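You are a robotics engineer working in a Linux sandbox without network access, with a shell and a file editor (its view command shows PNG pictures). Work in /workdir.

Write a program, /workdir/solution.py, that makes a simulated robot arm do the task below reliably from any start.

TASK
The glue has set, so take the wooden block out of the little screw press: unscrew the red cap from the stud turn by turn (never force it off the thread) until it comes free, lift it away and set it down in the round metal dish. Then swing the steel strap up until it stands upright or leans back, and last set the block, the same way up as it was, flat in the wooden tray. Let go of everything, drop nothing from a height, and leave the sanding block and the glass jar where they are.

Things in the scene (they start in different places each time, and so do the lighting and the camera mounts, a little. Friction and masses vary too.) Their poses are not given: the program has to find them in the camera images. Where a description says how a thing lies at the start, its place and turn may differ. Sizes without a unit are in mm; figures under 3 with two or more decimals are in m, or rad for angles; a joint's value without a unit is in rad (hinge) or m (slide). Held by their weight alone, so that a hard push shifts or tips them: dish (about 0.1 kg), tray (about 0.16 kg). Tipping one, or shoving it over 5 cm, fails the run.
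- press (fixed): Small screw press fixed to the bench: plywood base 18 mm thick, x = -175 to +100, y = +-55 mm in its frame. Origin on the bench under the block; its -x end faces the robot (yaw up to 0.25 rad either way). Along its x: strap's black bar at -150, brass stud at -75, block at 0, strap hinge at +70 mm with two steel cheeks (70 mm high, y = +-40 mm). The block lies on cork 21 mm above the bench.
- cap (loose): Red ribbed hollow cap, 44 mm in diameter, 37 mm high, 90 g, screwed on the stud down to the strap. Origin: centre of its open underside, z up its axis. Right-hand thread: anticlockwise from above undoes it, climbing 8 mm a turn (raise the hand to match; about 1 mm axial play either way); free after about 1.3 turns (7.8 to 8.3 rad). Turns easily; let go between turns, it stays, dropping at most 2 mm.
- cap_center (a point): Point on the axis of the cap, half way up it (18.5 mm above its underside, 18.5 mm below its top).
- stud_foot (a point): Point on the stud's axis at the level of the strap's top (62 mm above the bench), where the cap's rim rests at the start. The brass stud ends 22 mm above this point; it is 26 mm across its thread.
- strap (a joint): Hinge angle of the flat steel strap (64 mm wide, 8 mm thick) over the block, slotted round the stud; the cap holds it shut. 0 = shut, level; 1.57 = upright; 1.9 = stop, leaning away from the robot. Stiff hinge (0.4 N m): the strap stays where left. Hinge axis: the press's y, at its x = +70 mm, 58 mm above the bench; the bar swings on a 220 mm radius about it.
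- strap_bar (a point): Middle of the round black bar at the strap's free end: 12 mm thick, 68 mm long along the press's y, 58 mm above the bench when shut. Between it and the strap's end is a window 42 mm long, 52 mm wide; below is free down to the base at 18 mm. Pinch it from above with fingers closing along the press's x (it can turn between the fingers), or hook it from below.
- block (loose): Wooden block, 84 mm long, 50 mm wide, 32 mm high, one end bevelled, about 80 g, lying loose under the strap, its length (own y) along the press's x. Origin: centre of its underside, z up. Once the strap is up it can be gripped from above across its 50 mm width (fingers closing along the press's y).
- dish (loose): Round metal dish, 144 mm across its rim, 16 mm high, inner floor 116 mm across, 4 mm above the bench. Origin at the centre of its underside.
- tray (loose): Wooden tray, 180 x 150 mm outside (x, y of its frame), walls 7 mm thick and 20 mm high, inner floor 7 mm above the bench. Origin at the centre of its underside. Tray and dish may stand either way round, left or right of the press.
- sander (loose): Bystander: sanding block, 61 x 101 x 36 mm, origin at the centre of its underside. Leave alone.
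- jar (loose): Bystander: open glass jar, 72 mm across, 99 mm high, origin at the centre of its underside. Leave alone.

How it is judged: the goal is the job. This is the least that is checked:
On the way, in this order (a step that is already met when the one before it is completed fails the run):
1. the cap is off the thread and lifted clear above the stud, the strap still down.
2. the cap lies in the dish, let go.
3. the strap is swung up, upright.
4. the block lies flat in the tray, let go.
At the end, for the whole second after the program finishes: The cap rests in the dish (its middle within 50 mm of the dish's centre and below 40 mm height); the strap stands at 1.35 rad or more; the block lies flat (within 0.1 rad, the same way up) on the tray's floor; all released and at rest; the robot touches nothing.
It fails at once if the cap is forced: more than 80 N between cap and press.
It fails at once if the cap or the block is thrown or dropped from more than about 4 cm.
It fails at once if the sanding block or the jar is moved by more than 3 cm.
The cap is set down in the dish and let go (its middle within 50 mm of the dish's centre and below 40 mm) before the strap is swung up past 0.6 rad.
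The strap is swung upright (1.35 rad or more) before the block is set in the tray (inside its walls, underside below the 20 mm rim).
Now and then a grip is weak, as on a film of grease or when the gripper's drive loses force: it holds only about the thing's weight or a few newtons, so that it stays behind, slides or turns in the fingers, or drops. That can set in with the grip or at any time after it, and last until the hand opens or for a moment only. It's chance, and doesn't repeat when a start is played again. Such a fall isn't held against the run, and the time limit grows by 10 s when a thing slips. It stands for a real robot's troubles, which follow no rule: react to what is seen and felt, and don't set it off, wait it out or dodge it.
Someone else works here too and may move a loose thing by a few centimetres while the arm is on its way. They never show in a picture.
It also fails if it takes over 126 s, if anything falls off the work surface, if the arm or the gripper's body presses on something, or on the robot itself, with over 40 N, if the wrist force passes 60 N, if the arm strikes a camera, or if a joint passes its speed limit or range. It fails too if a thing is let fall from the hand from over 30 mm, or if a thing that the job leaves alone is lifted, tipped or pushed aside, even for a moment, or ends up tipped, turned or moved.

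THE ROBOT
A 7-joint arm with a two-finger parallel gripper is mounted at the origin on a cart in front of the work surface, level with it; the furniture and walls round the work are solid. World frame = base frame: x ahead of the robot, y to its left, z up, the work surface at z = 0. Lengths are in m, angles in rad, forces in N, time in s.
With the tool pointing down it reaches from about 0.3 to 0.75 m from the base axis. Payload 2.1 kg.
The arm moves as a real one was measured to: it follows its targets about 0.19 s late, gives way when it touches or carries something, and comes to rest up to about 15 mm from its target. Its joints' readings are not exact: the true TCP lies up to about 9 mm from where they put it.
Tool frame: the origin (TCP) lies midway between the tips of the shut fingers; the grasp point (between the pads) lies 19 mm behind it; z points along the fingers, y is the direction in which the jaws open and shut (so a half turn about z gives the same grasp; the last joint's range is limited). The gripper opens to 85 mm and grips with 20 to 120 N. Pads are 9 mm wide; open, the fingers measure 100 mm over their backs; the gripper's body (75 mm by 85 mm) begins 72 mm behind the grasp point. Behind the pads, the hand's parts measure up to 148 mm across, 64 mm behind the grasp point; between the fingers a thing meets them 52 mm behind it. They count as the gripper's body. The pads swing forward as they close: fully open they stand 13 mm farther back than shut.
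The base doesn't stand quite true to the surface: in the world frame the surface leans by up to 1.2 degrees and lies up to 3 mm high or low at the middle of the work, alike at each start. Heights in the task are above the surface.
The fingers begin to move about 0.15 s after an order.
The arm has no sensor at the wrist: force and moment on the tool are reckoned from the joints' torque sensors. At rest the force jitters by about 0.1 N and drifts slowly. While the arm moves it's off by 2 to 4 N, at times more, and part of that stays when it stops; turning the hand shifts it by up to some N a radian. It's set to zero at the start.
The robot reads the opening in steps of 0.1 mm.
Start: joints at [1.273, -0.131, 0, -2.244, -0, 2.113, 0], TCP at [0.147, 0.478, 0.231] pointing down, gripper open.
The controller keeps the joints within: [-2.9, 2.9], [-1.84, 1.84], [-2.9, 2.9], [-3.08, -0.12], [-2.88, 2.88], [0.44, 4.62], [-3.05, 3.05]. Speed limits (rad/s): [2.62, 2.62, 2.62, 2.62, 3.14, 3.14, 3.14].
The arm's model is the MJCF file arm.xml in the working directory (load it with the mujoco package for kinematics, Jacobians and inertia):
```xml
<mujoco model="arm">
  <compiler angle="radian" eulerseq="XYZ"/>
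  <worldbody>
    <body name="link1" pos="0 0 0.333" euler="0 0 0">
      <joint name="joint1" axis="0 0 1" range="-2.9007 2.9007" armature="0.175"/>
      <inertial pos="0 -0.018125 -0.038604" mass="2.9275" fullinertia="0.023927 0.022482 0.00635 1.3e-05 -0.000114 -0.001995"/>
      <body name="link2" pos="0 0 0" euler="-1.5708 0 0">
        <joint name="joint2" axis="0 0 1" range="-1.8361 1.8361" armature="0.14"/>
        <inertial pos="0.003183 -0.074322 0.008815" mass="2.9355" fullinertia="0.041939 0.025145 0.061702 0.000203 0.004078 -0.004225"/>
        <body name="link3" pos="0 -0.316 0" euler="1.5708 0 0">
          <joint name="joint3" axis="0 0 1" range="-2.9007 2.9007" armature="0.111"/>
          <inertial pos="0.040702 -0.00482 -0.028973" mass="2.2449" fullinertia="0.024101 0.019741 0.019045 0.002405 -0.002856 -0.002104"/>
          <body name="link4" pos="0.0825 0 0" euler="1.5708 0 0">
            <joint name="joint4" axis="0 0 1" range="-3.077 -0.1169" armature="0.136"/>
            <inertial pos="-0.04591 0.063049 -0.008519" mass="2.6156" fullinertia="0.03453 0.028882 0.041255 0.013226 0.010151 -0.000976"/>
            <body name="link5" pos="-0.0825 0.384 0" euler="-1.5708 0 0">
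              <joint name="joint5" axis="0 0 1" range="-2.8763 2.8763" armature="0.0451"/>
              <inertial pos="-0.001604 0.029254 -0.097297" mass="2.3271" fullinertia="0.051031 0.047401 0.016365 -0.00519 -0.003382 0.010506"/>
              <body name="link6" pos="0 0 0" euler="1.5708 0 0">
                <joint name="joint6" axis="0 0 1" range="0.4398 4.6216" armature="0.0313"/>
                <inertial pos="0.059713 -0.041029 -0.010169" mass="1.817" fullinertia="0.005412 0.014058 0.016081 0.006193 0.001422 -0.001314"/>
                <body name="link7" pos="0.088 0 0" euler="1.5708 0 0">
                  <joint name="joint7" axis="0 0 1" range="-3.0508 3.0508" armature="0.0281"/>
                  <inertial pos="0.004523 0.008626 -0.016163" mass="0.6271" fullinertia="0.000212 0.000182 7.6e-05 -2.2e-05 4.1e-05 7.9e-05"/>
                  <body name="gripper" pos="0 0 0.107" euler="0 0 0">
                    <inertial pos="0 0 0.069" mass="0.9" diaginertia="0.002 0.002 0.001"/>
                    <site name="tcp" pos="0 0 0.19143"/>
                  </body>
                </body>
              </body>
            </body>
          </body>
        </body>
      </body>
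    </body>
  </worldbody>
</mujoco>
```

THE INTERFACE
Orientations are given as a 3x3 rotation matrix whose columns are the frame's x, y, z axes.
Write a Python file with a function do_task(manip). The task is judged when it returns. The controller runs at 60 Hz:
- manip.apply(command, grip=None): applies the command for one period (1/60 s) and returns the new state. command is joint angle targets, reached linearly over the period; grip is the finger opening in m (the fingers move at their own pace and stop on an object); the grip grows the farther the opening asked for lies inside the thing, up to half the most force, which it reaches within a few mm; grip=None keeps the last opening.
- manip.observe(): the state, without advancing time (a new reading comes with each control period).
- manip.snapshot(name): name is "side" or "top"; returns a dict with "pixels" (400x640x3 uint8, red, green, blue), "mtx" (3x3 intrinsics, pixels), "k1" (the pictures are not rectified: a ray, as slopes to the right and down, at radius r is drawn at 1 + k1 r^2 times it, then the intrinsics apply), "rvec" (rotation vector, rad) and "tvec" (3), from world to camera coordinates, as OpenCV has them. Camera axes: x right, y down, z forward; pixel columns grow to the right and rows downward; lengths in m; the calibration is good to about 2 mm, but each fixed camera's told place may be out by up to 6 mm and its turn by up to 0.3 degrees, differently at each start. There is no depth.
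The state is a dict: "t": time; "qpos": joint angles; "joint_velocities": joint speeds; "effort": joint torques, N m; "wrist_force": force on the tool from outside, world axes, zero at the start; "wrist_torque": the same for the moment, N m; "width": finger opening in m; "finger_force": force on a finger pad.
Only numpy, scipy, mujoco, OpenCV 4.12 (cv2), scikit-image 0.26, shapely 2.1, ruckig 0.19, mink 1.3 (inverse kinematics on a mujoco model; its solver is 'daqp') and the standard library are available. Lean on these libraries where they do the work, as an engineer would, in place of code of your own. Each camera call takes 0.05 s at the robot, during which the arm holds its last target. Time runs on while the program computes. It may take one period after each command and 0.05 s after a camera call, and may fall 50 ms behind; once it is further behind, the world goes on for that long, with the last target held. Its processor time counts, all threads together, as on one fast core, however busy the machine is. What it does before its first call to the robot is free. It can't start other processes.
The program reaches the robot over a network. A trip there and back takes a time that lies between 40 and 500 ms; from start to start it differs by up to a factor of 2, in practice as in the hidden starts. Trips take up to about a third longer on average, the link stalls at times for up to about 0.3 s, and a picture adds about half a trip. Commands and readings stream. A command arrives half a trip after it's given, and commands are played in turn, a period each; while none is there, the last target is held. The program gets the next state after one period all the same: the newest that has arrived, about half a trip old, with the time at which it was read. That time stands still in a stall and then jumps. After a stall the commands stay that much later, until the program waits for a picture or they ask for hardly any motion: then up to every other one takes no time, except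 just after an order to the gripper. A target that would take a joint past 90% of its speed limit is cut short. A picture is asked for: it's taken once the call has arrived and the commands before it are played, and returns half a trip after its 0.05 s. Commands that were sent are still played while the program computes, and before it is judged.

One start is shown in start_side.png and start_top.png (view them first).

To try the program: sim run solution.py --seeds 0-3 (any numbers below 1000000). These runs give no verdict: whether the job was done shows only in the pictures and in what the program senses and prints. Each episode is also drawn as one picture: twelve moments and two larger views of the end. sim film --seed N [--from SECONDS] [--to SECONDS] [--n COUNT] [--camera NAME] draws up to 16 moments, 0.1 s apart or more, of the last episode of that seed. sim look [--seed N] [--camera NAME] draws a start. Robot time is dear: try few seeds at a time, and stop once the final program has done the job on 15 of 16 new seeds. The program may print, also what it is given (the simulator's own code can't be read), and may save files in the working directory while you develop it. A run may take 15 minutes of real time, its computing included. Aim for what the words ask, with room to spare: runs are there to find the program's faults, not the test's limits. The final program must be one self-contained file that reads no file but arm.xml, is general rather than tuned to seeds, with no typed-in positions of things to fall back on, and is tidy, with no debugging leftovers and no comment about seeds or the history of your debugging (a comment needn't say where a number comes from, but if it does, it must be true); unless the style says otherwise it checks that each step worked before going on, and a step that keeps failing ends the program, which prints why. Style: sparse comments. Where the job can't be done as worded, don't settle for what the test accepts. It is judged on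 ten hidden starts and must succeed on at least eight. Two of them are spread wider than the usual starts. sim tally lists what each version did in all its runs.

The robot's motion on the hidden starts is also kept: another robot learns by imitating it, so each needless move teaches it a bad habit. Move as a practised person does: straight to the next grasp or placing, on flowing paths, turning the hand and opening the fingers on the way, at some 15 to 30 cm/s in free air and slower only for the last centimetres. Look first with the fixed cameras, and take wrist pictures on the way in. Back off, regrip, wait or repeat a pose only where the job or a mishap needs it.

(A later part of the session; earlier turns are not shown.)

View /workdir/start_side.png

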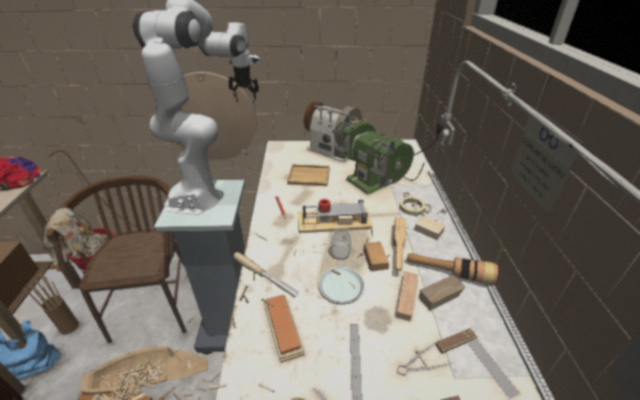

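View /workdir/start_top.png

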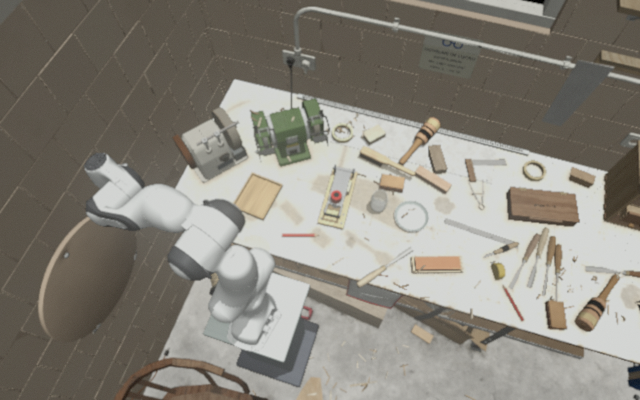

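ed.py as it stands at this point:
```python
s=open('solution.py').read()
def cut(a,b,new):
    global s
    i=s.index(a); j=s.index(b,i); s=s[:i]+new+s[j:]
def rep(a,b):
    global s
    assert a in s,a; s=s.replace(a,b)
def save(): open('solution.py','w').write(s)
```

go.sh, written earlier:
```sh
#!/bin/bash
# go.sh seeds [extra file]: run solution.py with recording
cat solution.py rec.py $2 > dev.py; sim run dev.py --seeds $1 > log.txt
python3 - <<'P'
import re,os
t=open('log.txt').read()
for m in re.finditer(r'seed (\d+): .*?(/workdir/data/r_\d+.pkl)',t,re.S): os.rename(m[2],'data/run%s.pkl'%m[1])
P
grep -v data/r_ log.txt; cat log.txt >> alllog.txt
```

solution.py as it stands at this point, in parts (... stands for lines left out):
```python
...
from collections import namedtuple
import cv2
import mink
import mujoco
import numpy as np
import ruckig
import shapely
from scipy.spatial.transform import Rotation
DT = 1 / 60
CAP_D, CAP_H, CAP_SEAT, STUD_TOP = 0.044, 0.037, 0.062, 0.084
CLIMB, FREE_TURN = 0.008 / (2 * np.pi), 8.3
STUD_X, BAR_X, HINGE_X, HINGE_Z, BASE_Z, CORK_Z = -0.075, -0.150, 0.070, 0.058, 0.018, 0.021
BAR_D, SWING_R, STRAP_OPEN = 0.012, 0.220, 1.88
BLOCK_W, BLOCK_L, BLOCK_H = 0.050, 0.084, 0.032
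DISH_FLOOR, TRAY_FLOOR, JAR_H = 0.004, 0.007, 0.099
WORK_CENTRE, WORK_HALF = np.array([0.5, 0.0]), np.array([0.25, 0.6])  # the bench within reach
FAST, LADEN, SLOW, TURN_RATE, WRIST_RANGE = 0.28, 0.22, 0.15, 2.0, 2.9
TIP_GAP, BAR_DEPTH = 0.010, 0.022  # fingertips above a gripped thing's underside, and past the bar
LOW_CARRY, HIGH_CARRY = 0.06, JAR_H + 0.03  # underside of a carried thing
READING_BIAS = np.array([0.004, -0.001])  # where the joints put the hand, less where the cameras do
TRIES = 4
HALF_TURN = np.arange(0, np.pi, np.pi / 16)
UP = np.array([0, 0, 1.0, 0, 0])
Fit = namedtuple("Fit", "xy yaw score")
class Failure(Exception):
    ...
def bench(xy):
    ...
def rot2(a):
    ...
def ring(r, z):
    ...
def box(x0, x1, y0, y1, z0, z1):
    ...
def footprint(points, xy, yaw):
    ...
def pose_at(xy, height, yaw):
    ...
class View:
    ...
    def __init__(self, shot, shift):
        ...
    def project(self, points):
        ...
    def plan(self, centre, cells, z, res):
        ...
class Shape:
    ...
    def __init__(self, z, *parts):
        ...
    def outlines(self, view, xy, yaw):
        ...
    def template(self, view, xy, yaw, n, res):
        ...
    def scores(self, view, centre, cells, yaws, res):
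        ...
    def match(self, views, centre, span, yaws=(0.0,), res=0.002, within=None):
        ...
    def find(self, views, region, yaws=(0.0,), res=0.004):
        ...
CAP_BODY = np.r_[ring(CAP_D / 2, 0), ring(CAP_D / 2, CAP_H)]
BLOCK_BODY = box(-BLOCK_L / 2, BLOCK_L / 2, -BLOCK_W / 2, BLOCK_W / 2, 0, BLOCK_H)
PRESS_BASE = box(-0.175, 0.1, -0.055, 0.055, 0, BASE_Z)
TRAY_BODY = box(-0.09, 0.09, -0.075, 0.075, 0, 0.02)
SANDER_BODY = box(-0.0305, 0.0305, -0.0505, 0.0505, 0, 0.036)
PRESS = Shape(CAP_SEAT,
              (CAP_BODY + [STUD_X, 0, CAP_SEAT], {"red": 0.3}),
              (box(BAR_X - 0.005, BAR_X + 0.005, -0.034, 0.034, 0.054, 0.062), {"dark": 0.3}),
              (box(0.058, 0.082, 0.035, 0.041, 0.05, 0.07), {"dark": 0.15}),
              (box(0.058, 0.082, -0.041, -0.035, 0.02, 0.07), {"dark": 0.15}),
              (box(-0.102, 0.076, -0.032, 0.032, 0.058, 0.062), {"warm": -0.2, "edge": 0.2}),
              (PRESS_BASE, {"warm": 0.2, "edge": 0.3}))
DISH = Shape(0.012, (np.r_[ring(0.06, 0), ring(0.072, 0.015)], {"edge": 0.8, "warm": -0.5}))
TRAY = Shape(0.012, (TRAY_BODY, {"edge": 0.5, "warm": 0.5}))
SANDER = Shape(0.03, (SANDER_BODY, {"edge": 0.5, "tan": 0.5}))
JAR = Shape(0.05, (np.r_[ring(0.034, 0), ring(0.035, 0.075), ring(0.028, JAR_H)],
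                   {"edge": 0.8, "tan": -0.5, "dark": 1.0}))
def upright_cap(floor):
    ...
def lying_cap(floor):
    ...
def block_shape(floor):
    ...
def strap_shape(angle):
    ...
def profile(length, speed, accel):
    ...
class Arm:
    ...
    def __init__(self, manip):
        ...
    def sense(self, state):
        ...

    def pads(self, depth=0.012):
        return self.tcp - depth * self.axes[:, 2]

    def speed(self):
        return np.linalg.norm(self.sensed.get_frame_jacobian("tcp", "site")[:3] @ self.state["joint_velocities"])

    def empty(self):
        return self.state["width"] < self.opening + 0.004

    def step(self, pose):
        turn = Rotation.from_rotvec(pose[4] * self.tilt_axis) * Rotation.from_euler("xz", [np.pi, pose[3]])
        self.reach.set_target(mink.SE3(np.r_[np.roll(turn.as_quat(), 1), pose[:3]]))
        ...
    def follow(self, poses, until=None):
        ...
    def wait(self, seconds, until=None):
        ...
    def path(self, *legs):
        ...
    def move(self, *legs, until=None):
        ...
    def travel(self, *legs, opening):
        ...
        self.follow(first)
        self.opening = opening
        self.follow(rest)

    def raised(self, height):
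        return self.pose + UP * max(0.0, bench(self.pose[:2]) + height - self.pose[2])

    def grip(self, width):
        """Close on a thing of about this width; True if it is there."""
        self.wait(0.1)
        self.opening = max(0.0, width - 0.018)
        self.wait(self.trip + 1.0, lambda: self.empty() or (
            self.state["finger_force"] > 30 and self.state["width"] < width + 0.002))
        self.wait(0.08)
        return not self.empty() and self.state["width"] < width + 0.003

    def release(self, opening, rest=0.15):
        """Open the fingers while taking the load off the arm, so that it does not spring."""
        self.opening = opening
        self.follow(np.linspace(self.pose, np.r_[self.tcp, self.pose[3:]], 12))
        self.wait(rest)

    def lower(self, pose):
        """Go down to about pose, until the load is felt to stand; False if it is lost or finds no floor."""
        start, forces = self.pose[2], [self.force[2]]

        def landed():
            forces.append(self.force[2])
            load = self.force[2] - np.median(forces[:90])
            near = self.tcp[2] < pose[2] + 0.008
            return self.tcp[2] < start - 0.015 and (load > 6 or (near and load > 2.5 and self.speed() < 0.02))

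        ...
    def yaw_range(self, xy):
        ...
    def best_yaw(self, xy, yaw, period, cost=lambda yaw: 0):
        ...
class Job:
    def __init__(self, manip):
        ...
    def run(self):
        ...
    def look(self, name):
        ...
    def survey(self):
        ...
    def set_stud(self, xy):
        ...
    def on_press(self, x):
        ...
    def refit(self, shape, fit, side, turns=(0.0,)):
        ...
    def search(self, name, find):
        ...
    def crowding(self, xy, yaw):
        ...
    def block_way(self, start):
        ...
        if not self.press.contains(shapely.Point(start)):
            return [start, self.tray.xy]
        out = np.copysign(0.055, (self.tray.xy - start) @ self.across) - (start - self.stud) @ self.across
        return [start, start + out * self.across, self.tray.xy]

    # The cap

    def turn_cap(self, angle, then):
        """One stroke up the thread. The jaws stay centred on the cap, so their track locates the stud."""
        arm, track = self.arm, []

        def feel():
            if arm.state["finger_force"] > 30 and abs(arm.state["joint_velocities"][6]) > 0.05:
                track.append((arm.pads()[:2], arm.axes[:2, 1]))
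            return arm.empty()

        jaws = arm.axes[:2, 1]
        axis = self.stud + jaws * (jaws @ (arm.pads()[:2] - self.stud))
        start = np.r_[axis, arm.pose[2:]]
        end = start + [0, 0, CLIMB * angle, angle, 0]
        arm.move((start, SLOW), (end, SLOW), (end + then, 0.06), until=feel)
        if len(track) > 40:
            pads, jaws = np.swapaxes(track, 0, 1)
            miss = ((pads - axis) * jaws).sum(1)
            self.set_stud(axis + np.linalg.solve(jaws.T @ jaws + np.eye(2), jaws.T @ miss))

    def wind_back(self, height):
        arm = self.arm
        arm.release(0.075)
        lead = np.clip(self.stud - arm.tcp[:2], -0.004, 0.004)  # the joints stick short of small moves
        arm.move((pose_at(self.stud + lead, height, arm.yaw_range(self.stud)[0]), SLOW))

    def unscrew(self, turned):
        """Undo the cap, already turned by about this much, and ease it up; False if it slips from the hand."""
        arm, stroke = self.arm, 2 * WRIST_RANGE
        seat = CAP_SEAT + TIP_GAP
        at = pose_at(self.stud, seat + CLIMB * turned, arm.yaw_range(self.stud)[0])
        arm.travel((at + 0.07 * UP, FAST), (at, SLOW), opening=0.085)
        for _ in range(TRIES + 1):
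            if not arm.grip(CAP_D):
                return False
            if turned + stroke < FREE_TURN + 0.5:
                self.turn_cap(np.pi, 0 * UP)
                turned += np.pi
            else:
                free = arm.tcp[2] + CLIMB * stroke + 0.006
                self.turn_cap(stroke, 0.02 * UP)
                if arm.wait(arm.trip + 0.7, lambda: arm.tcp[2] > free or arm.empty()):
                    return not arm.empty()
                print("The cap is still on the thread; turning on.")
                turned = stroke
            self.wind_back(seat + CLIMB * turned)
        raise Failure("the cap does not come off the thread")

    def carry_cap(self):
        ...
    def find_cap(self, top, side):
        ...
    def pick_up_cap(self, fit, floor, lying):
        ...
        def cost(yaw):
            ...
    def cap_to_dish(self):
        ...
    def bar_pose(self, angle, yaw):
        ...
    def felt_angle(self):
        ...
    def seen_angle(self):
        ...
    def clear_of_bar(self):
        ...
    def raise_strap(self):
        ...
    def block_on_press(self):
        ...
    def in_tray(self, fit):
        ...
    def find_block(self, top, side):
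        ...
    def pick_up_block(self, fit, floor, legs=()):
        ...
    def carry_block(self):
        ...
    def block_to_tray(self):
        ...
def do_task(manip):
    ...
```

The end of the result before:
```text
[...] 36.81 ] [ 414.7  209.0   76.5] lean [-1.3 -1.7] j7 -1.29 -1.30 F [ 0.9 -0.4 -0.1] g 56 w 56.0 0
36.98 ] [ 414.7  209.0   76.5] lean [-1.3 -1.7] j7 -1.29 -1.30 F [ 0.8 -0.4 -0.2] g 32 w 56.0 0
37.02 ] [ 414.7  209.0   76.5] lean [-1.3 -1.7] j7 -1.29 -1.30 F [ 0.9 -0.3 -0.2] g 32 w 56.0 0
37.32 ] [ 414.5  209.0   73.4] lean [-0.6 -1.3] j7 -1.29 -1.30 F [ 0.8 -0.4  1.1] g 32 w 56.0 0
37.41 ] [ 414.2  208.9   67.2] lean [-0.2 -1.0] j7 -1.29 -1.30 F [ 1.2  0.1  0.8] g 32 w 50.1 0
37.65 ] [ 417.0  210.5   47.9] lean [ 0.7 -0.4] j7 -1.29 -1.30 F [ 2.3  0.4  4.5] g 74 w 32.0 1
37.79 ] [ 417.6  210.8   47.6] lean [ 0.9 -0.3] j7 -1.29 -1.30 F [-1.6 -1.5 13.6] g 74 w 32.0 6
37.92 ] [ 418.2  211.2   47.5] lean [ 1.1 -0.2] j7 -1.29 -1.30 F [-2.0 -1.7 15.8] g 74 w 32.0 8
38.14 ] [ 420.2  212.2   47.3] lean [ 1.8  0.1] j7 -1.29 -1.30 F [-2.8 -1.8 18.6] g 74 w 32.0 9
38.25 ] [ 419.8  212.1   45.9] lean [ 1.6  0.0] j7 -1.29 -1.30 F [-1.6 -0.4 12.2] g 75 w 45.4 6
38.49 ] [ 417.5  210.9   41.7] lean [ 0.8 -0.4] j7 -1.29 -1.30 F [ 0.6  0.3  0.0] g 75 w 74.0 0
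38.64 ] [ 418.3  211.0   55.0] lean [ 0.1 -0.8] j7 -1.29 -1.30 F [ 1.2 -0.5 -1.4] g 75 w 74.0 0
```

```bash
cd /workdir; python3 - <<'E'
from ed import *
cut("    def grip(self","    def release",'''    def grip(self, width):
        """Close on a thing of about this width, anew if the grip feels weak; True if the thing is there."""
        self.wait(0.1)
        for again in (True, False):
            self.opening = max(0.0, width - 0.018)
            if not self.wait(self.trip + 1.2, lambda: self.state["width"] < width + 0.002):
                return False
            self.wait(0.5, lambda: self.firm() or self.empty())
            self.wait(0.08)
            if self.firm() or self.empty() or not again:
                return not self.empty()
            print("The grip is weak; gripping again.")
            self.opening = width + 0.02
            self.wait(self.trip + 1.0, lambda: self.state["width"] > width + 0.004)

''')
rep("    def empty(self):",'''    def firm(self):
        return self.state["finger_force"] > 36

    def empty(self):''')
cut("    def turn_cap","    def wind_back",'''    def turn_cap(self, angle, lift):
        """One stroke up the thread, then a lift; False if the grip gave way."""
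        arm, track = self.arm, []

        def feel():
            if abs(arm.state["joint_velocities"][6]) > 0.05:
                track.append((arm.pads()[:2], arm.axes[:2, 1]))
            return not arm.firm()

        jaws = arm.axes[:2, 1]
        axis = self.stud + jaws * (jaws @ (arm.pads()[:2] - self.stud))
        start = np.r_[axis, arm.pose[2:]]
        end = start + [0, 0, CLIMB * angle, angle, 0]
        slipped = arm.move((start, SLOW), (end, SLOW), (end + lift * UP, 0.06), until=feel)
        if len(track) > 40:  # the arm gives way and the jaws stay centred on the cap: their track locates the stud
            pads, jaws = np.swapaxes(track, 0, 1)
            miss = ((pads - axis) * jaws).sum(1)
            axis = axis + np.linalg.solve(jaws.T @ jaws + np.eye(2), jaws.T @ miss)
        self.set_stud(axis)
        return not slipped

''')
cut("        for _ in range(TRIES + 1):\n            if not arm.grip(CAP_D)","        raise Failure(\"the cap does not",'''        for _ in range(TRIES + 3):
            if not arm.grip(CAP_D):
                return False
            left, wrist = max(FREE_TURN + 0.6 - turned, 1.0), arm.state["qpos"][6]
            last = left <= 2 * WRIST_RANGE
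            if not self.turn_cap(left if last else np.pi, 0.02 if last else 0.0):
                print("The grip on the cap gave way; gripping again.")
                turned = min(turned + wrist - arm.state["qpos"][6], FREE_TURN)
            elif not last:
                turned += np.pi
            elif arm.wait(arm.trip + 0.8, lambda: arm.tcp[2] > arm.pose[2] - 0.011 or arm.empty()):
                return not arm.empty()
            else:
                print("The cap is still on the thread; turning on.")
                turned = np.pi
            self.wind_back(seat + CLIMB * turned)
''')
rep("        arm, stroke = self.arm, 2 * WRIST_RANGE\n        seat = CAP_SEAT + TIP_GAP\n","        arm, seat = self.arm, CAP_SEAT + TIP_GAP\n")
cut("            near = self.tcp[2] <","\n        stopped",'''            above = self.tcp[2] - pose[2]
            resting = above < 0.008 and load > 2.5 and self.speed() < 0.02
            sliding = above < -0.005 and load > 1.2
            return self.tcp[2] < start - 0.015 and (load > 6 or resting or sliding)
''')
save()
E
(cat inj_base.py; echo "_inj('turn_cap',2,1.2,.9,.0435); _inj('grip',4,1.6,1.2,.0125); _inj('grip',6,0,2,.0495)") > i1.py
./go.sh 12,13 i1.py; sed -n '185,700p' solution.py
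```

```text
seed 12: ran (45.08 s, 0.31 s of it while the program computed)
  peaks (forces smoothed over 0.04 s; joint_speed as a share of its limit): {'wrist_N': 11.82, 'joint_speed': 0.64}
  printed:
    0.0 set_stud  [ 0.5162 -0.1159]
    0.0 survey  dish [0.372 0.244] tray [ 0.482 -0.312] jars 0
    5.9 grip True w 0.0404 off [-0.0017 -0.0007  0.0003]
    8.1 set_stud  [ 0.5191 -0.1166]
    11.6 grip True w 0.0414 off [ 0.0077 -0.0042 -0.0018]
    INJECT turn_cap 1.2
    13.4 set_stud  [ 0.5221 -0.1187]
    The grip on the cap gave way; gripping again.
    16.5 grip True w 0.0417 off [ 0.0008  0.0016 -0.0004]
    19.8 set_stud  [ 0.5232 -0.1179]
    23.0 refit Fit(xy=([0.381, 0.241]), yaw=(0.0), score=0.6244735717773438) 
    25.4 lower True h 0.0134 off [-0.0039 -0.0019  0.0155]
    INJECT grip 1.6
    29.7 grip True w 0.0090 off [-0.0018  0.0003 -0.0003]
    33.3 raise_strap  1.80
    33.3 block_on_press Fit(xy=([ 0.5968, -0.1345]), yaw=(1.3757963267948965), score=0.602555513381958) (array([ 0.5968, -0.1325]), np.float64(1.38))
    37.3 grip True w 0.0471 off [0.0006 0.0018 0.005 ]
    39.4 refit Fit(xy=([ 0.491, -0.315]), yaw=(0.10000000000000003), score=0.7651200890541077) 
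    41.2 lower True h 0.0210 off [-0.0067  0.0034  0.0168]
seed 13: ran (43.08 s, 0.35 s of it while the program computed)
  peaks (forces smoothed over 0.04 s; joint_speed as a share of its limit): {'wrist_N': 9.6, 'joint_speed': 0.64}; upsets: ['dish was moved 32 mm at 4.5 s']
  printed:
    0.0 set_stud  [ 0.4859 -0.2038]
    0.0 survey  dish [ 0.472 -0.404] tray [0.452 0.138] jars 0
    5.7 grip True w 0.0411 off [-0.0025 -0.0032  0.0006]
    8.0 set_stud  [ 0.4865 -0.2067]
    11.4 grip True w 0.0414 off [ 0.0058 -0.003  -0.0015]
    INJECT turn_cap 1.2
    13.0 set_stud  [ 0.4887 -0.2077]
    The grip on the cap gave way; gripping again.
    16.1 grip True w 0.0417 off [ 0.0012 -0.0012 -0.0006]
    19.3 set_stud  [ 0.4896 -0.208 ]
    21.5 refit Fit(xy=([ 0.46 , -0.434]), yaw=(0.0), score=0.7432857155799866) 
    24.0 lower True h 0.0139 off [-0.0042  0.0073  0.017 ]
    INJECT grip 1.6
    27.9 grip True w 0.0090 off [-0.0014  0.0029 -0.0004]
    31.2 raise_strap  1.80
    31.2 block_on_press Fit(xy=([ 0.568 , -0.2149]), yaw=(1.4507963267948965), score=0.5112886428833008) (array([ 0.564 , -0.2169]), np.float64(1.45))
    35.0 grip True w 0.0472 off [0.0009 0.0035 0.0029]
    37.6 refit Fit(xy=([0.452, 0.135]), yaw=(0.09634954084936209), score=0.7159905433654785) 
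    39.4 lower True h 0.0188 off [-0.0036  0.0016  0.0123]
seed 12 drawn, picture: /workdir/pics/film_94_12.png
seed 13 drawn, picture: /workdir/pics/film_94_13.png
2 run
def block_shape(floor):
    """The block is paler than the press and the tray; on the bench only its shaded sides stand out."""
    body, top = BLOCK_BODY + [0, 0, floor], floor + BLOCK_H
    lid = body[BLOCK_BODY[:, 2] > 0]
    if floor:
        return Shape(top, (lid, {"edge": 0.25}), (body, {"edge": 0.5, "tan": -0.7}))
    sides = [body[sign * body[:, axis] > 0] for axis in (0, 1) for sign in (-1, 1)]
    return Shape(top, (lid, {"edge": 0.25, "dark": -0.55}), (body, {"edge": 0.25}),
                 *((side, {"edge": 0.18, "dark": 0.55}) for side in sides))


def strap_shape(angle):
    """The strap, with its origin under the bar."""
    turn, height = Rotation.from_euler("y", angle), HINGE_Z + SWING_R * np.sin(angle)
    parts = ((box(-0.005, 0.005, -0.034, 0.034, -0.005, 0.005), {"dark": 0.5}),
             (box(0.048, 0.2, -0.032, 0.032, -0.004, 0.004), {"edge": 0.5, "warm": -0.3}))
    return Shape(height, *((turn.apply(points) + [0, 0, height], cues) for points, cues in parts))


def profile(length, speed, accel):
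    """A smooth run from 0 to 1, one value per period, and the periods it takes to get up to speed."""
    request = ruckig.InputParameter(1)
    request.current_position, request.target_position = [0.0], [1.0]
    request.max_velocity = [float(np.min(np.divide(speed, length)))]
    request.max_acceleration = [float(np.min(np.divide(accel, length)))]
    request.max_jerk = [6 * request.max_acceleration[0]]
    run = ruckig.Trajectory(1)
    ruckig.Ruckig(1).calculate(request, run)
    n = int(np.ceil(run.duration / DT))
    done = np.array([run.at_time(t)[0][0] for t in np.linspace(0, run.duration, n + 1)])
    rate = np.diff(done)
    return done[1:], int(np.argmax(rate > 0.98 * rate.max()))


class Arm:
    """Streams hand poses (x, y, z, yaw, tilt); tilt leans the downward hand about tilt_axis."""

    def __init__(self, manip):
        model = mujoco.MjModel.from_xml_path("arm.xml")
        self.goal, self.sensed = mink.Configuration(model), mink.Configuration(model)
        self.reach = mink.FrameTask("tcp", "site", 1.0, 0.5, lm_damping=0.1)
        self.elbow = mink.PostureTask(model, cost=[0, 0, 0.03, 0, 0, 0, 0])
        self.elbow.set_target(np.zeros(7))
        self.limits = [mink.ConfigurationLimit(model, min_distance_from_limits=0.06),
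                       mink.VelocityLimit(model, {f"joint{j}": 2.0 if j < 5 else 2.6 for j in range(1, 8)})]
        self.tilt_axis, self.opening, self.trip = np.array([0.0, 1.0, 0.0]), 0.085, 0.5
        self.manip = manip
        self.sense(manip.observe())
        self.goal.update(self.state["qpos"])
        self.pose = np.r_[self.tcp, np.arctan2(self.axes[1, 0], self.axes[0, 0]), 0.0]

    def sense(self, state):
        self.state, self.force = state, np.asarray(state["wrist_force"])
        self.sensed.update(state["qpos"])
        site = self.sensed.data.site("tcp")
        self.tcp, self.axes = site.xpos.copy(), site.xmat.reshape(3, 3).copy()

    def pads(self, depth=0.012):
        return self.tcp - depth * self.axes[:, 2]

    def speed(self):
        return np.linalg.norm(self.sensed.get_frame_jacobian("tcp", "site")[:3] @ self.state["joint_velocities"])

    def firm(self):
        return self.state["finger_force"] > 36

    def empty(self):
        return self.state["width"] < self.opening + 0.004

    def step(self, pose):
        turn = Rotation.from_rotvec(pose[4] * self.tilt_axis) * Rotation.from_euler("xz", [np.pi, pose[3]])
        self.reach.set_target(mink.SE3(np.r_[np.roll(turn.as_quat(), 1), pose[:3]]))
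        rate = mink.solve_ik(self.goal, [self.reach, self.elbow], DT, "daqp", damping=1e-5, limits=self.limits)
        self.goal.integrate_inplace(rate, DT)
        self.pose = np.array(pose)
        self.sense(self.manip.apply(self.goal.q, self.opening))

    def follow(self, poses, until=None):
        """Play the poses; True if until() cut them short."""
        for pose in poses:
            self.step(pose)
            if until and until():
                return True
        return False

    def wait(self, seconds, until=None):
        return self.follow([self.pose] * int(seconds / DT), until)

    def path(self, *legs):
        """Straight legs (pose, speed); each sets off while the last slows down, which rounds the corners."""
        poses, last, slowing = self.pose[None], self.pose, 0
        for pose, speed in legs:
            change = pose - last
            length = np.array([np.linalg.norm(change[:3]), abs(change[3]), abs(change[4])]) + 1e-4
            done, rising = profile(length, [speed, TURN_RATE, 0.8], [0.7, 5.0, 2.0])
            poses = np.r_[poses, np.tile(last, (len(done) - min(slowing, rising), 1))]
            poses[-len(done):] += done[:, None] * change
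            last, slowing = pose, rising
        return poses[1:]

    def move(self, *legs, until=None):
        return self.follow(self.path(*legs), until)

    def travel(self, *legs, opening):
        """Move with an empty hand, setting the fingers on the way."""
        first, rest = np.array_split(self.path(*legs), 2)
        self.follow(first)
        self.opening = opening
        self.follow(rest)

    def raised(self, height):
        return self.pose + UP * max(0.0, bench(self.pose[:2]) + height - self.pose[2])

    def grip(self, width):
        """Close on a thing of about this width, anew if the grip feels weak; True if the thing is there."""
        self.wait(0.1)
        for again in (True, False):
            self.opening = max(0.0, width - 0.018)
            if not self.wait(self.trip + 1.2, lambda: self.state["width"] < width + 0.002):
                return False
            self.wait(0.5, lambda: self.firm() or self.empty())
            self.wait(0.08)
            if self.firm() or self.empty() or not again:
                return not self.empty()
            print("The grip is weak; gripping again.")
            self.opening = width + 0.02
            self.wait(self.trip + 1.0, lambda: self.state["width"] > width + 0.004)

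    def release(self, opening, rest=0.15):
        """Open the fingers while taking the load off the arm, so that it does not spring."""
        self.opening = opening
        self.follow(np.linspace(self.pose, np.r_[self.tcp, self.pose[3:]], 12))
        self.wait(rest)

    def lower(self, pose):
        """Go down to about pose, until the load is felt to stand; False if it is lost or finds no floor."""
        start, forces = self.pose[2], [self.force[2]]

        def landed():
            forces.append(self.force[2])
            load = self.force[2] - np.median(forces[:90])
            above = self.tcp[2] - pose[2]
            resting = above < 0.008 and load > 2.5 and self.speed() < 0.02
            sliding = above < -0.005 and load > 1.2
            return self.tcp[2] < start - 0.015 and (load > 6 or resting or sliding)

        stopped = self.move((pose + 0.003 * UP, SLOW), (pose - 0.045 * UP, 0.028),
                            until=lambda: landed() or self.empty())
        return stopped and not self.empty()

    def yaw_range(self, xy):
        return np.arctan2(xy[1], xy[0]) + np.array([-WRIST_RANGE, WRIST_RANGE])

    def best_yaw(self, xy, yaw, period, cost=lambda yaw: 0):
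        """Of the yaws that equal `yaw` up to whole periods, the one with the least turning plus cost."""
        low, high = self.yaw_range(xy)
        options = np.arange(low + (yaw - low) % period, high, period)
        return min(options, key=lambda a: abs(a - self.pose[3]) + cost(a))


class Job:
    def __init__(self, manip):
        self.manip, self.arm = manip, Arm(manip)
        self.home = self.arm.pose
        self.shift = {"top": np.zeros(3), "side": np.zeros(3)}

    def run(self):
        self.survey()
        self.cap_to_dish()
        self.raise_strap()
        self.block_to_tray()

    # Finding things

    def look(self, name):
        return View(self.manip.snapshot(name), self.shift[name])

    def survey(self):
        top = self.look("top")
        before = self.manip.observe()["t"]
        side = self.look("side")
        self.arm.trip = np.clip((self.manip.observe()["t"] - before) / 1.5, 0.3, 0.7)
        views = self.first_views = [top, side]

        cap = upright_cap(CAP_SEAT).match(views, WORK_CENTRE, WORK_HALF, res=0.006)
        rough = PRESS.match([top], cap.xy - [STUD_X, 0], 0.04, np.arange(-0.42, 0.43, 0.06), 0.005)
        fits = [PRESS.match([v], rough.xy, 0.028, rough.yaw + np.arange(-0.045, 0.05, 0.015)) for v in views]
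        if max(fit.score for fit in fits) < 0.5:
            raise Failure("the press with its cap is not to be seen")
        self.yaw = np.mean([fit.yaw for fit in fits])
        self.along, self.across = rot2(self.yaw).T
        self.arm.tilt_axis = np.r_[self.across, 0]
        self.seen_stud = [fit.xy + STUD_X * rot2(fit.yaw)[:, 0] for fit in fits]
        side_share = np.array([0.7, 0.4])  # the side camera judges best across its line of sight
        self.set_stud((1 - side_share) * self.seen_stud[0] + side_share * self.seen_stud[1] + READING_BIAS)
        for view, shift in zip(views, self.shift.values()):
            view.eye += shift

        # The arm may hide dish or tray from above, so the side picture has to find them alone.
        free = shapely.Point(0, 0).buffer(0.8) - self.press.buffer(0.036)
        self.tray = TRAY.match([side], WORK_CENTRE, WORK_HALF, HALF_TURN, 0.006, free)
        free -= footprint(TRAY_BODY, *self.tray[:2]).buffer(0.036)
        other_side = shapely.box(0, self.stud[1], 1, np.sign(self.stud[1] - self.tray.xy[1]))
        self.dish = DISH.match([side], WORK_CENTRE, WORK_HALF, res=0.004, within=free & other_side)
        if self.dish.score < 0.45:
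            self.dish = DISH.match([side], WORK_CENTRE, WORK_HALF, res=0.004, within=free)
        if self.tray.score < 0.45 or self.dish.score < 0.35:
            raise Failure("the dish or the tray is not to be seen")

        # Glass shows faintly: whatever might be the jar near the hand's ways is treated as the jar.
        dish = shapely.Point(self.dish.xy)
        free -= dish.buffer(0.108)
        way = shapely.LineString(self.block_way(self.on_press(0))).buffer(0.1, cap_style="flat")
        suspects = [JAR.match(views, WORK_CENTRE, WORK_HALF, res=0.005, within=free & region)
                    for region in (way, dish.buffer(0.14))]
        self.jars = [shapely.Point(jar.xy) for jar in suspects
                     if jar.score > 0.18 and JAR.match([top], jar.xy, 0.005, res=0.005).score > 0.19]

    def set_stud(self, xy):
        """Fix the stud's place, and shift both cameras so that they agree with it."""
        self.stud = xy
        self.shift = {name: np.r_[xy - seen, 0.0] for name, seen in zip(self.shift, self.seen_stud)}
        self.press = footprint(PRESS_BASE, self.on_press(0), self.yaw)

    def on_press(self, x):
        return self.stud + self.along * (x - STUD_X)

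    def refit(self, shape, fit, side, turns=(0.0,)):
        """Where dish or tray is now, for it may have been moved."""
        new = shape.match([side], fit.xy, 0.07, fit.yaw + np.array(turns), 0.003)
        return new if new.score > 0.55 * fit.score else fit

    def search(self, name, find):
        """Look for a thing that is not in the hand; if the arm hides it, move the arm aside."""
        arm = self.arm
        above = arm.raised(0.17)
        aside = np.r_[rot2(-0.5 if above[1] > 0 else 0.5) @ above[:2], above[2] + 0.08, above[3:]]
        aside[:2] *= 0.36 / np.linalg.norm(aside[:2])
        for pose, sure in ((above, 0.48), (aside, 0.46), (self.home, 0.36)):
            yaw = np.clip(arm.pose[3], *arm.yaw_range(pose))
            arm.travel((np.r_[pose[:3], yaw, 0], FAST), opening=0.075)
            found = find(self.look("top"), self.look("side"))
            if found and found[0].score > sure:
                return found
        raise Failure(f"the {name} is not to be seen")

    # Keeping clear

    def crowding(self, xy, yaw):
        """A cost for the width of the hand coming close to the jar."""
        hand = footprint(box(-0.03, 0.03, -0.074, 0.074, 0, 0), xy, yaw)
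        return sum(200 * max(0.0, 0.055 - hand.distance(jar)) for jar in self.jars)

    def block_way(self, start):
        """The way to the tray; it leaves the press sideways, between stud and strap."""
        if not self.press.contains(shapely.Point(start)):
            return [start, self.tray.xy]
        out = np.copysign(0.055, (self.tray.xy - start) @ self.across) - (start - self.stud) @ self.across
        return [start, start + out * self.across, self.tray.xy]

    # The cap

    def turn_cap(self, angle, lift):
        """One stroke up the thread, then a lift; False if the grip gave way."""
        arm, track = self.arm, []

        def feel():
            if abs(arm.state["joint_velocities"][6]) > 0.05:
                track.append((arm.pads()[:2], arm.axes[:2, 1]))
            return not arm.firm()

        jaws = arm.axes[:2, 1]
        axis = self.stud + jaws * (jaws @ (arm.pads()[:2] - self.stud))
        start = np.r_[axis, arm.pose[2:]]
        end = start + [0, 0, CLIMB * angle, angle, 0]
        slipped = arm.move((start, SLOW), (end, SLOW), (end + lift * UP, 0.06), until=feel)
        if len(track) > 40:  # the arm gives way and the jaws stay centred on the cap: their track locates the stud
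            pads, jaws = np.swapaxes(track, 0, 1)
            miss = ((pads - axis) * jaws).sum(1)
            axis = axis + np.linalg.solve(jaws.T @ jaws + np.eye(2), jaws.T @ miss)
        self.set_stud(axis)
        return not slipped

    def wind_back(self, height):
        arm = self.arm
        arm.release(0.075)
        lead = np.clip(self.stud - arm.tcp[:2], -0.004, 0.004)  # the joints stick short of small moves
        arm.move((pose_at(self.stud + lead, height, arm.yaw_range(self.stud)[0]), SLOW))

    def unscrew(self, turned):
        """Undo the cap, already turned by about this much, and ease it up; False if it slips from the hand."""
        arm, seat = self.arm, CAP_SEAT + TIP_GAP
        at = pose_at(self.stud, seat + CLIMB * turned, arm.yaw_range(self.stud)[0])
        arm.travel((at + 0.07 * UP, FAST), (at, SLOW), opening=0.085)
        for _ in range(TRIES + 3):
            if not arm.grip(CAP_D):
                return False
            left, wrist = max(FREE_TURN + 0.6 - turned, 1.0), arm.state["qpos"][6]
            last = left <= 2 * WRIST_RANGE
            if not self.turn_cap(left if last else np.pi, 0.02 if last else 0.0):
                print("The grip on the cap gave way; gripping again.")
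                turned = min(turned + wrist - arm.state["qpos"][6], FREE_TURN)
            elif not last:
                turned += np.pi
            elif arm.wait(arm.trip + 0.8, lambda: arm.tcp[2] > arm.pose[2] - 0.011 or arm.empty()):
                return not arm.empty()
            else:
                print("The cap is still on the thread; turning on.")
                turned = np.pi
            self.wind_back(seat + CLIMB * turned)
        raise Failure("the cap does not come off the thread")

    def carry_cap(self):
        """Set the cap in the dish; True if it was felt to land on the floor."""
        arm, xy, height = self.arm, self.dish.xy, HIGH_CARRY + TIP_GAP
        yaw = arm.best_yaw(xy, arm.pose[3], 0.1, lambda a: self.crowding(xy, a))
        force = arm.force[2]
        if arm.move((arm.raised(height), LADEN), (pose_at(xy, height, yaw), LADEN),
                    until=lambda: arm.empty() or arm.force[2] < force - 12):
            if not arm.empty():
                arm.release(0.075)
            return False
        self.dish = self.refit(DISH, self.dish, self.look("side"))
        floor = pose_at(self.dish.xy, DISH_FLOOR + TIP_GAP, yaw)
        if not arm.lower(floor):
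            return False
        flat = -0.012 < arm.tcp[2] - floor[2] < 0.006
        arm.release(0.065)
        return flat

    def find_cap(self, top, side):
        """The cap's fit, the height that it rests at and whether it lies on its side."""
        self.dish = self.refit(DISH, self.dish, side)
        rough = [(lying_cap(0).match([v], WORK_CENTRE, WORK_HALF + 0.05, res=0.005), v) for v in (top, side)]
        rough = [(fit, v) for fit, v in rough if fit.score > 0.4]
        if not rough:
            return None
        xy, views = rough[0][0].xy, [v for _, v in rough]
        ray = (views[0].eye[:2] - xy) / views[0].eye[2]
        floors = [0.002] + [z for z in (BASE_Z, CAP_SEAT, CAP_SEAT + 0.01, STUD_TOP)
                            if self.press.contains(shapely.Point(xy + z * ray))]
        if len(floors) > 1 and len(views) < 2:
            return None
        stances = ((upright_cap, [0.0]), (lying_cap, HALF_TURN))
        return max(((shape(z).match(views, xy + z * ray, 0.02, yaws), z, shape is lying_cap)
                    for z in floors for shape, yaws in stances), key=lambda found: found[0].score)

    def pick_up_cap(self, fit, floor, lying):
        arm = self.arm
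        walls = [shapely.Point(self.dish.xy).buffer(0.068).boundary, shapely.Point(self.stud).buffer(0.013),
                 footprint(TRAY_BODY, *self.tray[:2]).boundary]
        walls = shapely.union_all(walls + [self.press] * (floor < CAP_SEAT))

        def cost(yaw):
            fingers = shapely.MultiPoint(fit.xy + np.outer([-0.04, 0.04], rot2(yaw)[:, 1]))
            return self.crowding(fit.xy, yaw) + 300 * max(0.0, 0.025 - fingers.distance(walls))

        at = pose_at(fit.xy, floor + TIP_GAP, arm.best_yaw(fit.xy, fit.yaw, np.pi / 2 if lying else 0.1, cost))
        arm.travel((pose_at(fit.xy, HIGH_CARRY + 0.01, at[3]), FAST), (at, SLOW), opening=0.075)
        return arm.grip(CAP_D)

    def cap_to_dish(self):
        arm = self.arm
        held = self.unscrew(0.0)
        for attempt in range(TRIES + 1):
            if held and self.carry_cap():
                return
            print("The cap is not where it should be; looking for it.")
            arm.opening = 0.075
            fit, floor, lying = self.search("cap", self.find_cap)
            if np.linalg.norm(fit.xy - self.dish.xy) < 0.042:
                return
            if attempt == TRIES:
                raise Failure("the cap could not be set in the dish")
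            if floor >= CAP_SEAT and np.linalg.norm(fit.xy - self.stud) < 0.012:
                held = self.unscrew(np.pi)
            else:
                held = self.pick_up_cap(fit, floor, lying)

    # The strap

    def bar_pose(self, angle, yaw):
        """The hand on the bar; it leans outward as the strap rises, as far as the arm's reach needs."""
        reach = np.linalg.norm(self.on_press(HINGE_X - SWING_R * np.cos(STRAP_OPEN)))
        tilt = -np.clip((reach - 0.63) / 0.3, 0.1, 0.7) * (angle / STRAP_OPEN) ** 2
        radius = SWING_R + BAR_D / 2 * min(angle, 1.3)  # the bar rolls along the pads
        xy = self.on_press(HINGE_X - radius * np.cos(angle) - BAR_DEPTH * np.sin(tilt))
        return pose_at(xy, HINGE_Z + radius * np.sin(angle) - BAR_DEPTH * np.cos(tilt), yaw) + [0, 0, 0, 0, tilt]

    def felt_angle(self):
        spoke = self.arm.pads(BAR_DEPTH) - pose_at(self.on_press(HINGE_X), HINGE_Z, 0)[:3]
        return np.arctan2(spoke[2], -spoke[:2] @ self.along)

    def seen_angle(self):
        views = [self.look("top"), self.look("side")]
        return max(np.arange(0, 1.91, 0.04), key=lambda a: strap_shape(a).match(
            views, self.on_press(HINGE_X - SWING_R * np.cos(a)), 0, [self.yaw], 0.004).score)

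    def clear_of_bar(self):
        return self.arm.pose - np.r_[0.05 * self.arm.axes[:, 2], 0, 0]

    def raise_strap(self):
        arm, angle = self.arm, 0.0
        bar = self.on_press(BAR_X)
        yaw = arm.best_yaw(bar, self.yaw + np.pi / 2, np.pi)
        legs = [(arm.raised(HIGH_CARRY), FAST), (pose_at(bar, HIGH_CARRY, yaw), FAST)]
        for _ in range(TRIES):
            arm.travel(*legs, (self.bar_pose(angle, yaw), SLOW), opening=0.042)
            if arm.grip(BAR_D):
                done, _ = profile(SWING_R * abs(STRAP_OPEN - angle), 0.17, 0.4)
                arc = (self.bar_pose(angle + s * (STRAP_OPEN - angle), yaw) for s in done)
                if not arm.follow(arc, arm.empty):
                    arm.wait(arm.trip + 0.6, lambda: arm.empty() or self.felt_angle() > STRAP_OPEN - 0.1)
                if not arm.empty() and self.felt_angle() > STRAP_OPEN - 0.2:
                    arm.opening = 0.042
                    arm.wait(0.1)
                    return
            print("The bar is not in the hand; looking at the strap.")
            arm.opening = 0.042
            arm.wait(0.3)
            arm.move((self.clear_of_bar(), FAST))
            angle = self.seen_angle()
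            if angle > STRAP_OPEN - 0.1:
                return
            over = self.bar_pose(angle, yaw) + 0.06 * UP
            level = max(over[2], arm.pose[2])
            legs = [(p + UP * (level - p[2]), FAST) for p in (arm.pose, over)] + [(over, FAST)]
        raise Failure("the strap could not be swung up")

    # The block

    def block_on_press(self):
        origin, yaws = self.on_press(0), self.yaw + HALF_TURN
        shape, top = block_shape(CORK_Z), self.look("top")
        fit = shape.match([top], origin, [0.03, 0.05], yaws)
        if fit.score < 0.42 or np.linalg.norm(fit.xy - origin) > 0.01:
            fit = shape.match([top, top, self.look("side")], origin, [0.03, 0.05], yaws)
        return fit

    def in_tray(self, fit):
        inner = footprint(TRAY_BODY, *self.tray[:2]).buffer(-0.005)
        return inner.contains(footprint(BLOCK_BODY, *fit[:2]))

    def find_block(self, top, side):
        """The block's fit and the height that it rests at, anywhere between the press and the tray."""
        self.tray = self.refit(TRAY, self.tray, side, np.arange(-0.3, 0.31, 0.1))
        tray = footprint(TRAY_BODY, *self.tray[:2])
        bed = footprint(box(-0.04, 0.04, -0.055, 0.055, 0, 0), self.on_press(0), self.yaw)
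        way = shapely.LineString(self.block_way(self.on_press(0)))
        ground = way.buffer(0.12) - self.press - tray
        sander = SANDER.find(self.first_views, way.buffer(0.2) - (self.press | tray).buffer(0.025), HALF_TURN)
        if sander.score > 0.45:  # it looks much like the block
            ground -= footprint(SANDER_BODY, *sander[:2]).buffer(0.018)
        found = [(block_shape(floor).find([top, side], region, HALF_TURN, 0.003), floor)
                 for floor, region in ((CORK_Z, bed), (TRAY_FLOOR, tray), (0, ground))]
        return max(found, key=lambda item: item[0].score)

    def pick_up_block(self, fit, floor, legs=()):
        arm = self.arm
        at = pose_at(fit.xy, floor + TIP_GAP, arm.best_yaw(fit.xy, fit.yaw, np.pi))
        if floor == CORK_Z:  # lean away from the strap if the block lies close to it
            at[4] = -np.clip(((fit.xy - self.on_press(0)) @ self.along - 0.008) / 0.09, 0, 0.25)
        over = np.r_[at[:2], np.clip(arm.pose[2], HIGH_CARRY, 0.22), at[3:]]
        arm.travel(*legs, (over, FAST), (at + 0.035 * UP, FAST), (at, SLOW), opening=0.074)
        return arm.grip(BLOCK_W)

    def carry_block(self):
        """Set the block in the tray; True if it was felt to land flat on the floor."""
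        arm, xy = self.arm, self.tray.xy
        way = self.block_way(arm.pose[:2])
        over_press = len(way) == 2 and shapely.LineString(way).distance(self.press) < 0.02
        past_jar = any(shapely.LineString(way).distance(jar) < 0.11 for jar in self.jars)
        height = HIGH_CARRY if over_press or past_jar else LOW_CARRY
        yaw = arm.best_yaw(xy, self.tray.yaw, np.pi / 2, lambda a: self.crowding(xy, a))
        legs = [(pose_at(p, height + TIP_GAP, arm.pose[3]), LADEN) for p in way[:-1]]
        if arm.move(*legs, (pose_at(xy, height + TIP_GAP, yaw), LADEN), until=arm.empty):
            return False
        self.tray = self.refit(TRAY, self.tray, self.look("side"), np.arange(-0.3, 0.31, 0.1))
        floor = pose_at(self.tray.xy, TRAY_FLOOR + TIP_GAP, yaw)
        if not arm.lower(floor):
            return False
        flat = abs(arm.tcp[2] - floor[2]) < 0.009
        arm.release(0.072)
        return flat

    def block_to_tray(self):
        arm = self.arm
        fit, away = self.block_on_press(), (self.clear_of_bar(), FAST)
        if fit.score > 0.3:
            held = self.pick_up_block(fit, CORK_Z, [away])
        else:
            arm.move(away)
            held = False
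        for attempt in range(TRIES + 1):
            if held and self.carry_block():
                arm.move((arm.raised(0.1), FAST))
                return
            print("The block is not where it should be; looking for it.")
            arm.opening = 0.074
            fit, floor = self.search("block", self.find_block)
            if floor == TRAY_FLOOR and self.in_tray(fit):
                return
            if attempt == TRIES:
                raise Failure("the block could not be set in the tray")
            held = self.pick_up_block(fit, floor)


def do_task(manip):
    cv2.setNumThreads(1)
    try:
        Job(manip).run()
    except Failure as why:
        print("Stopped:", why)
```

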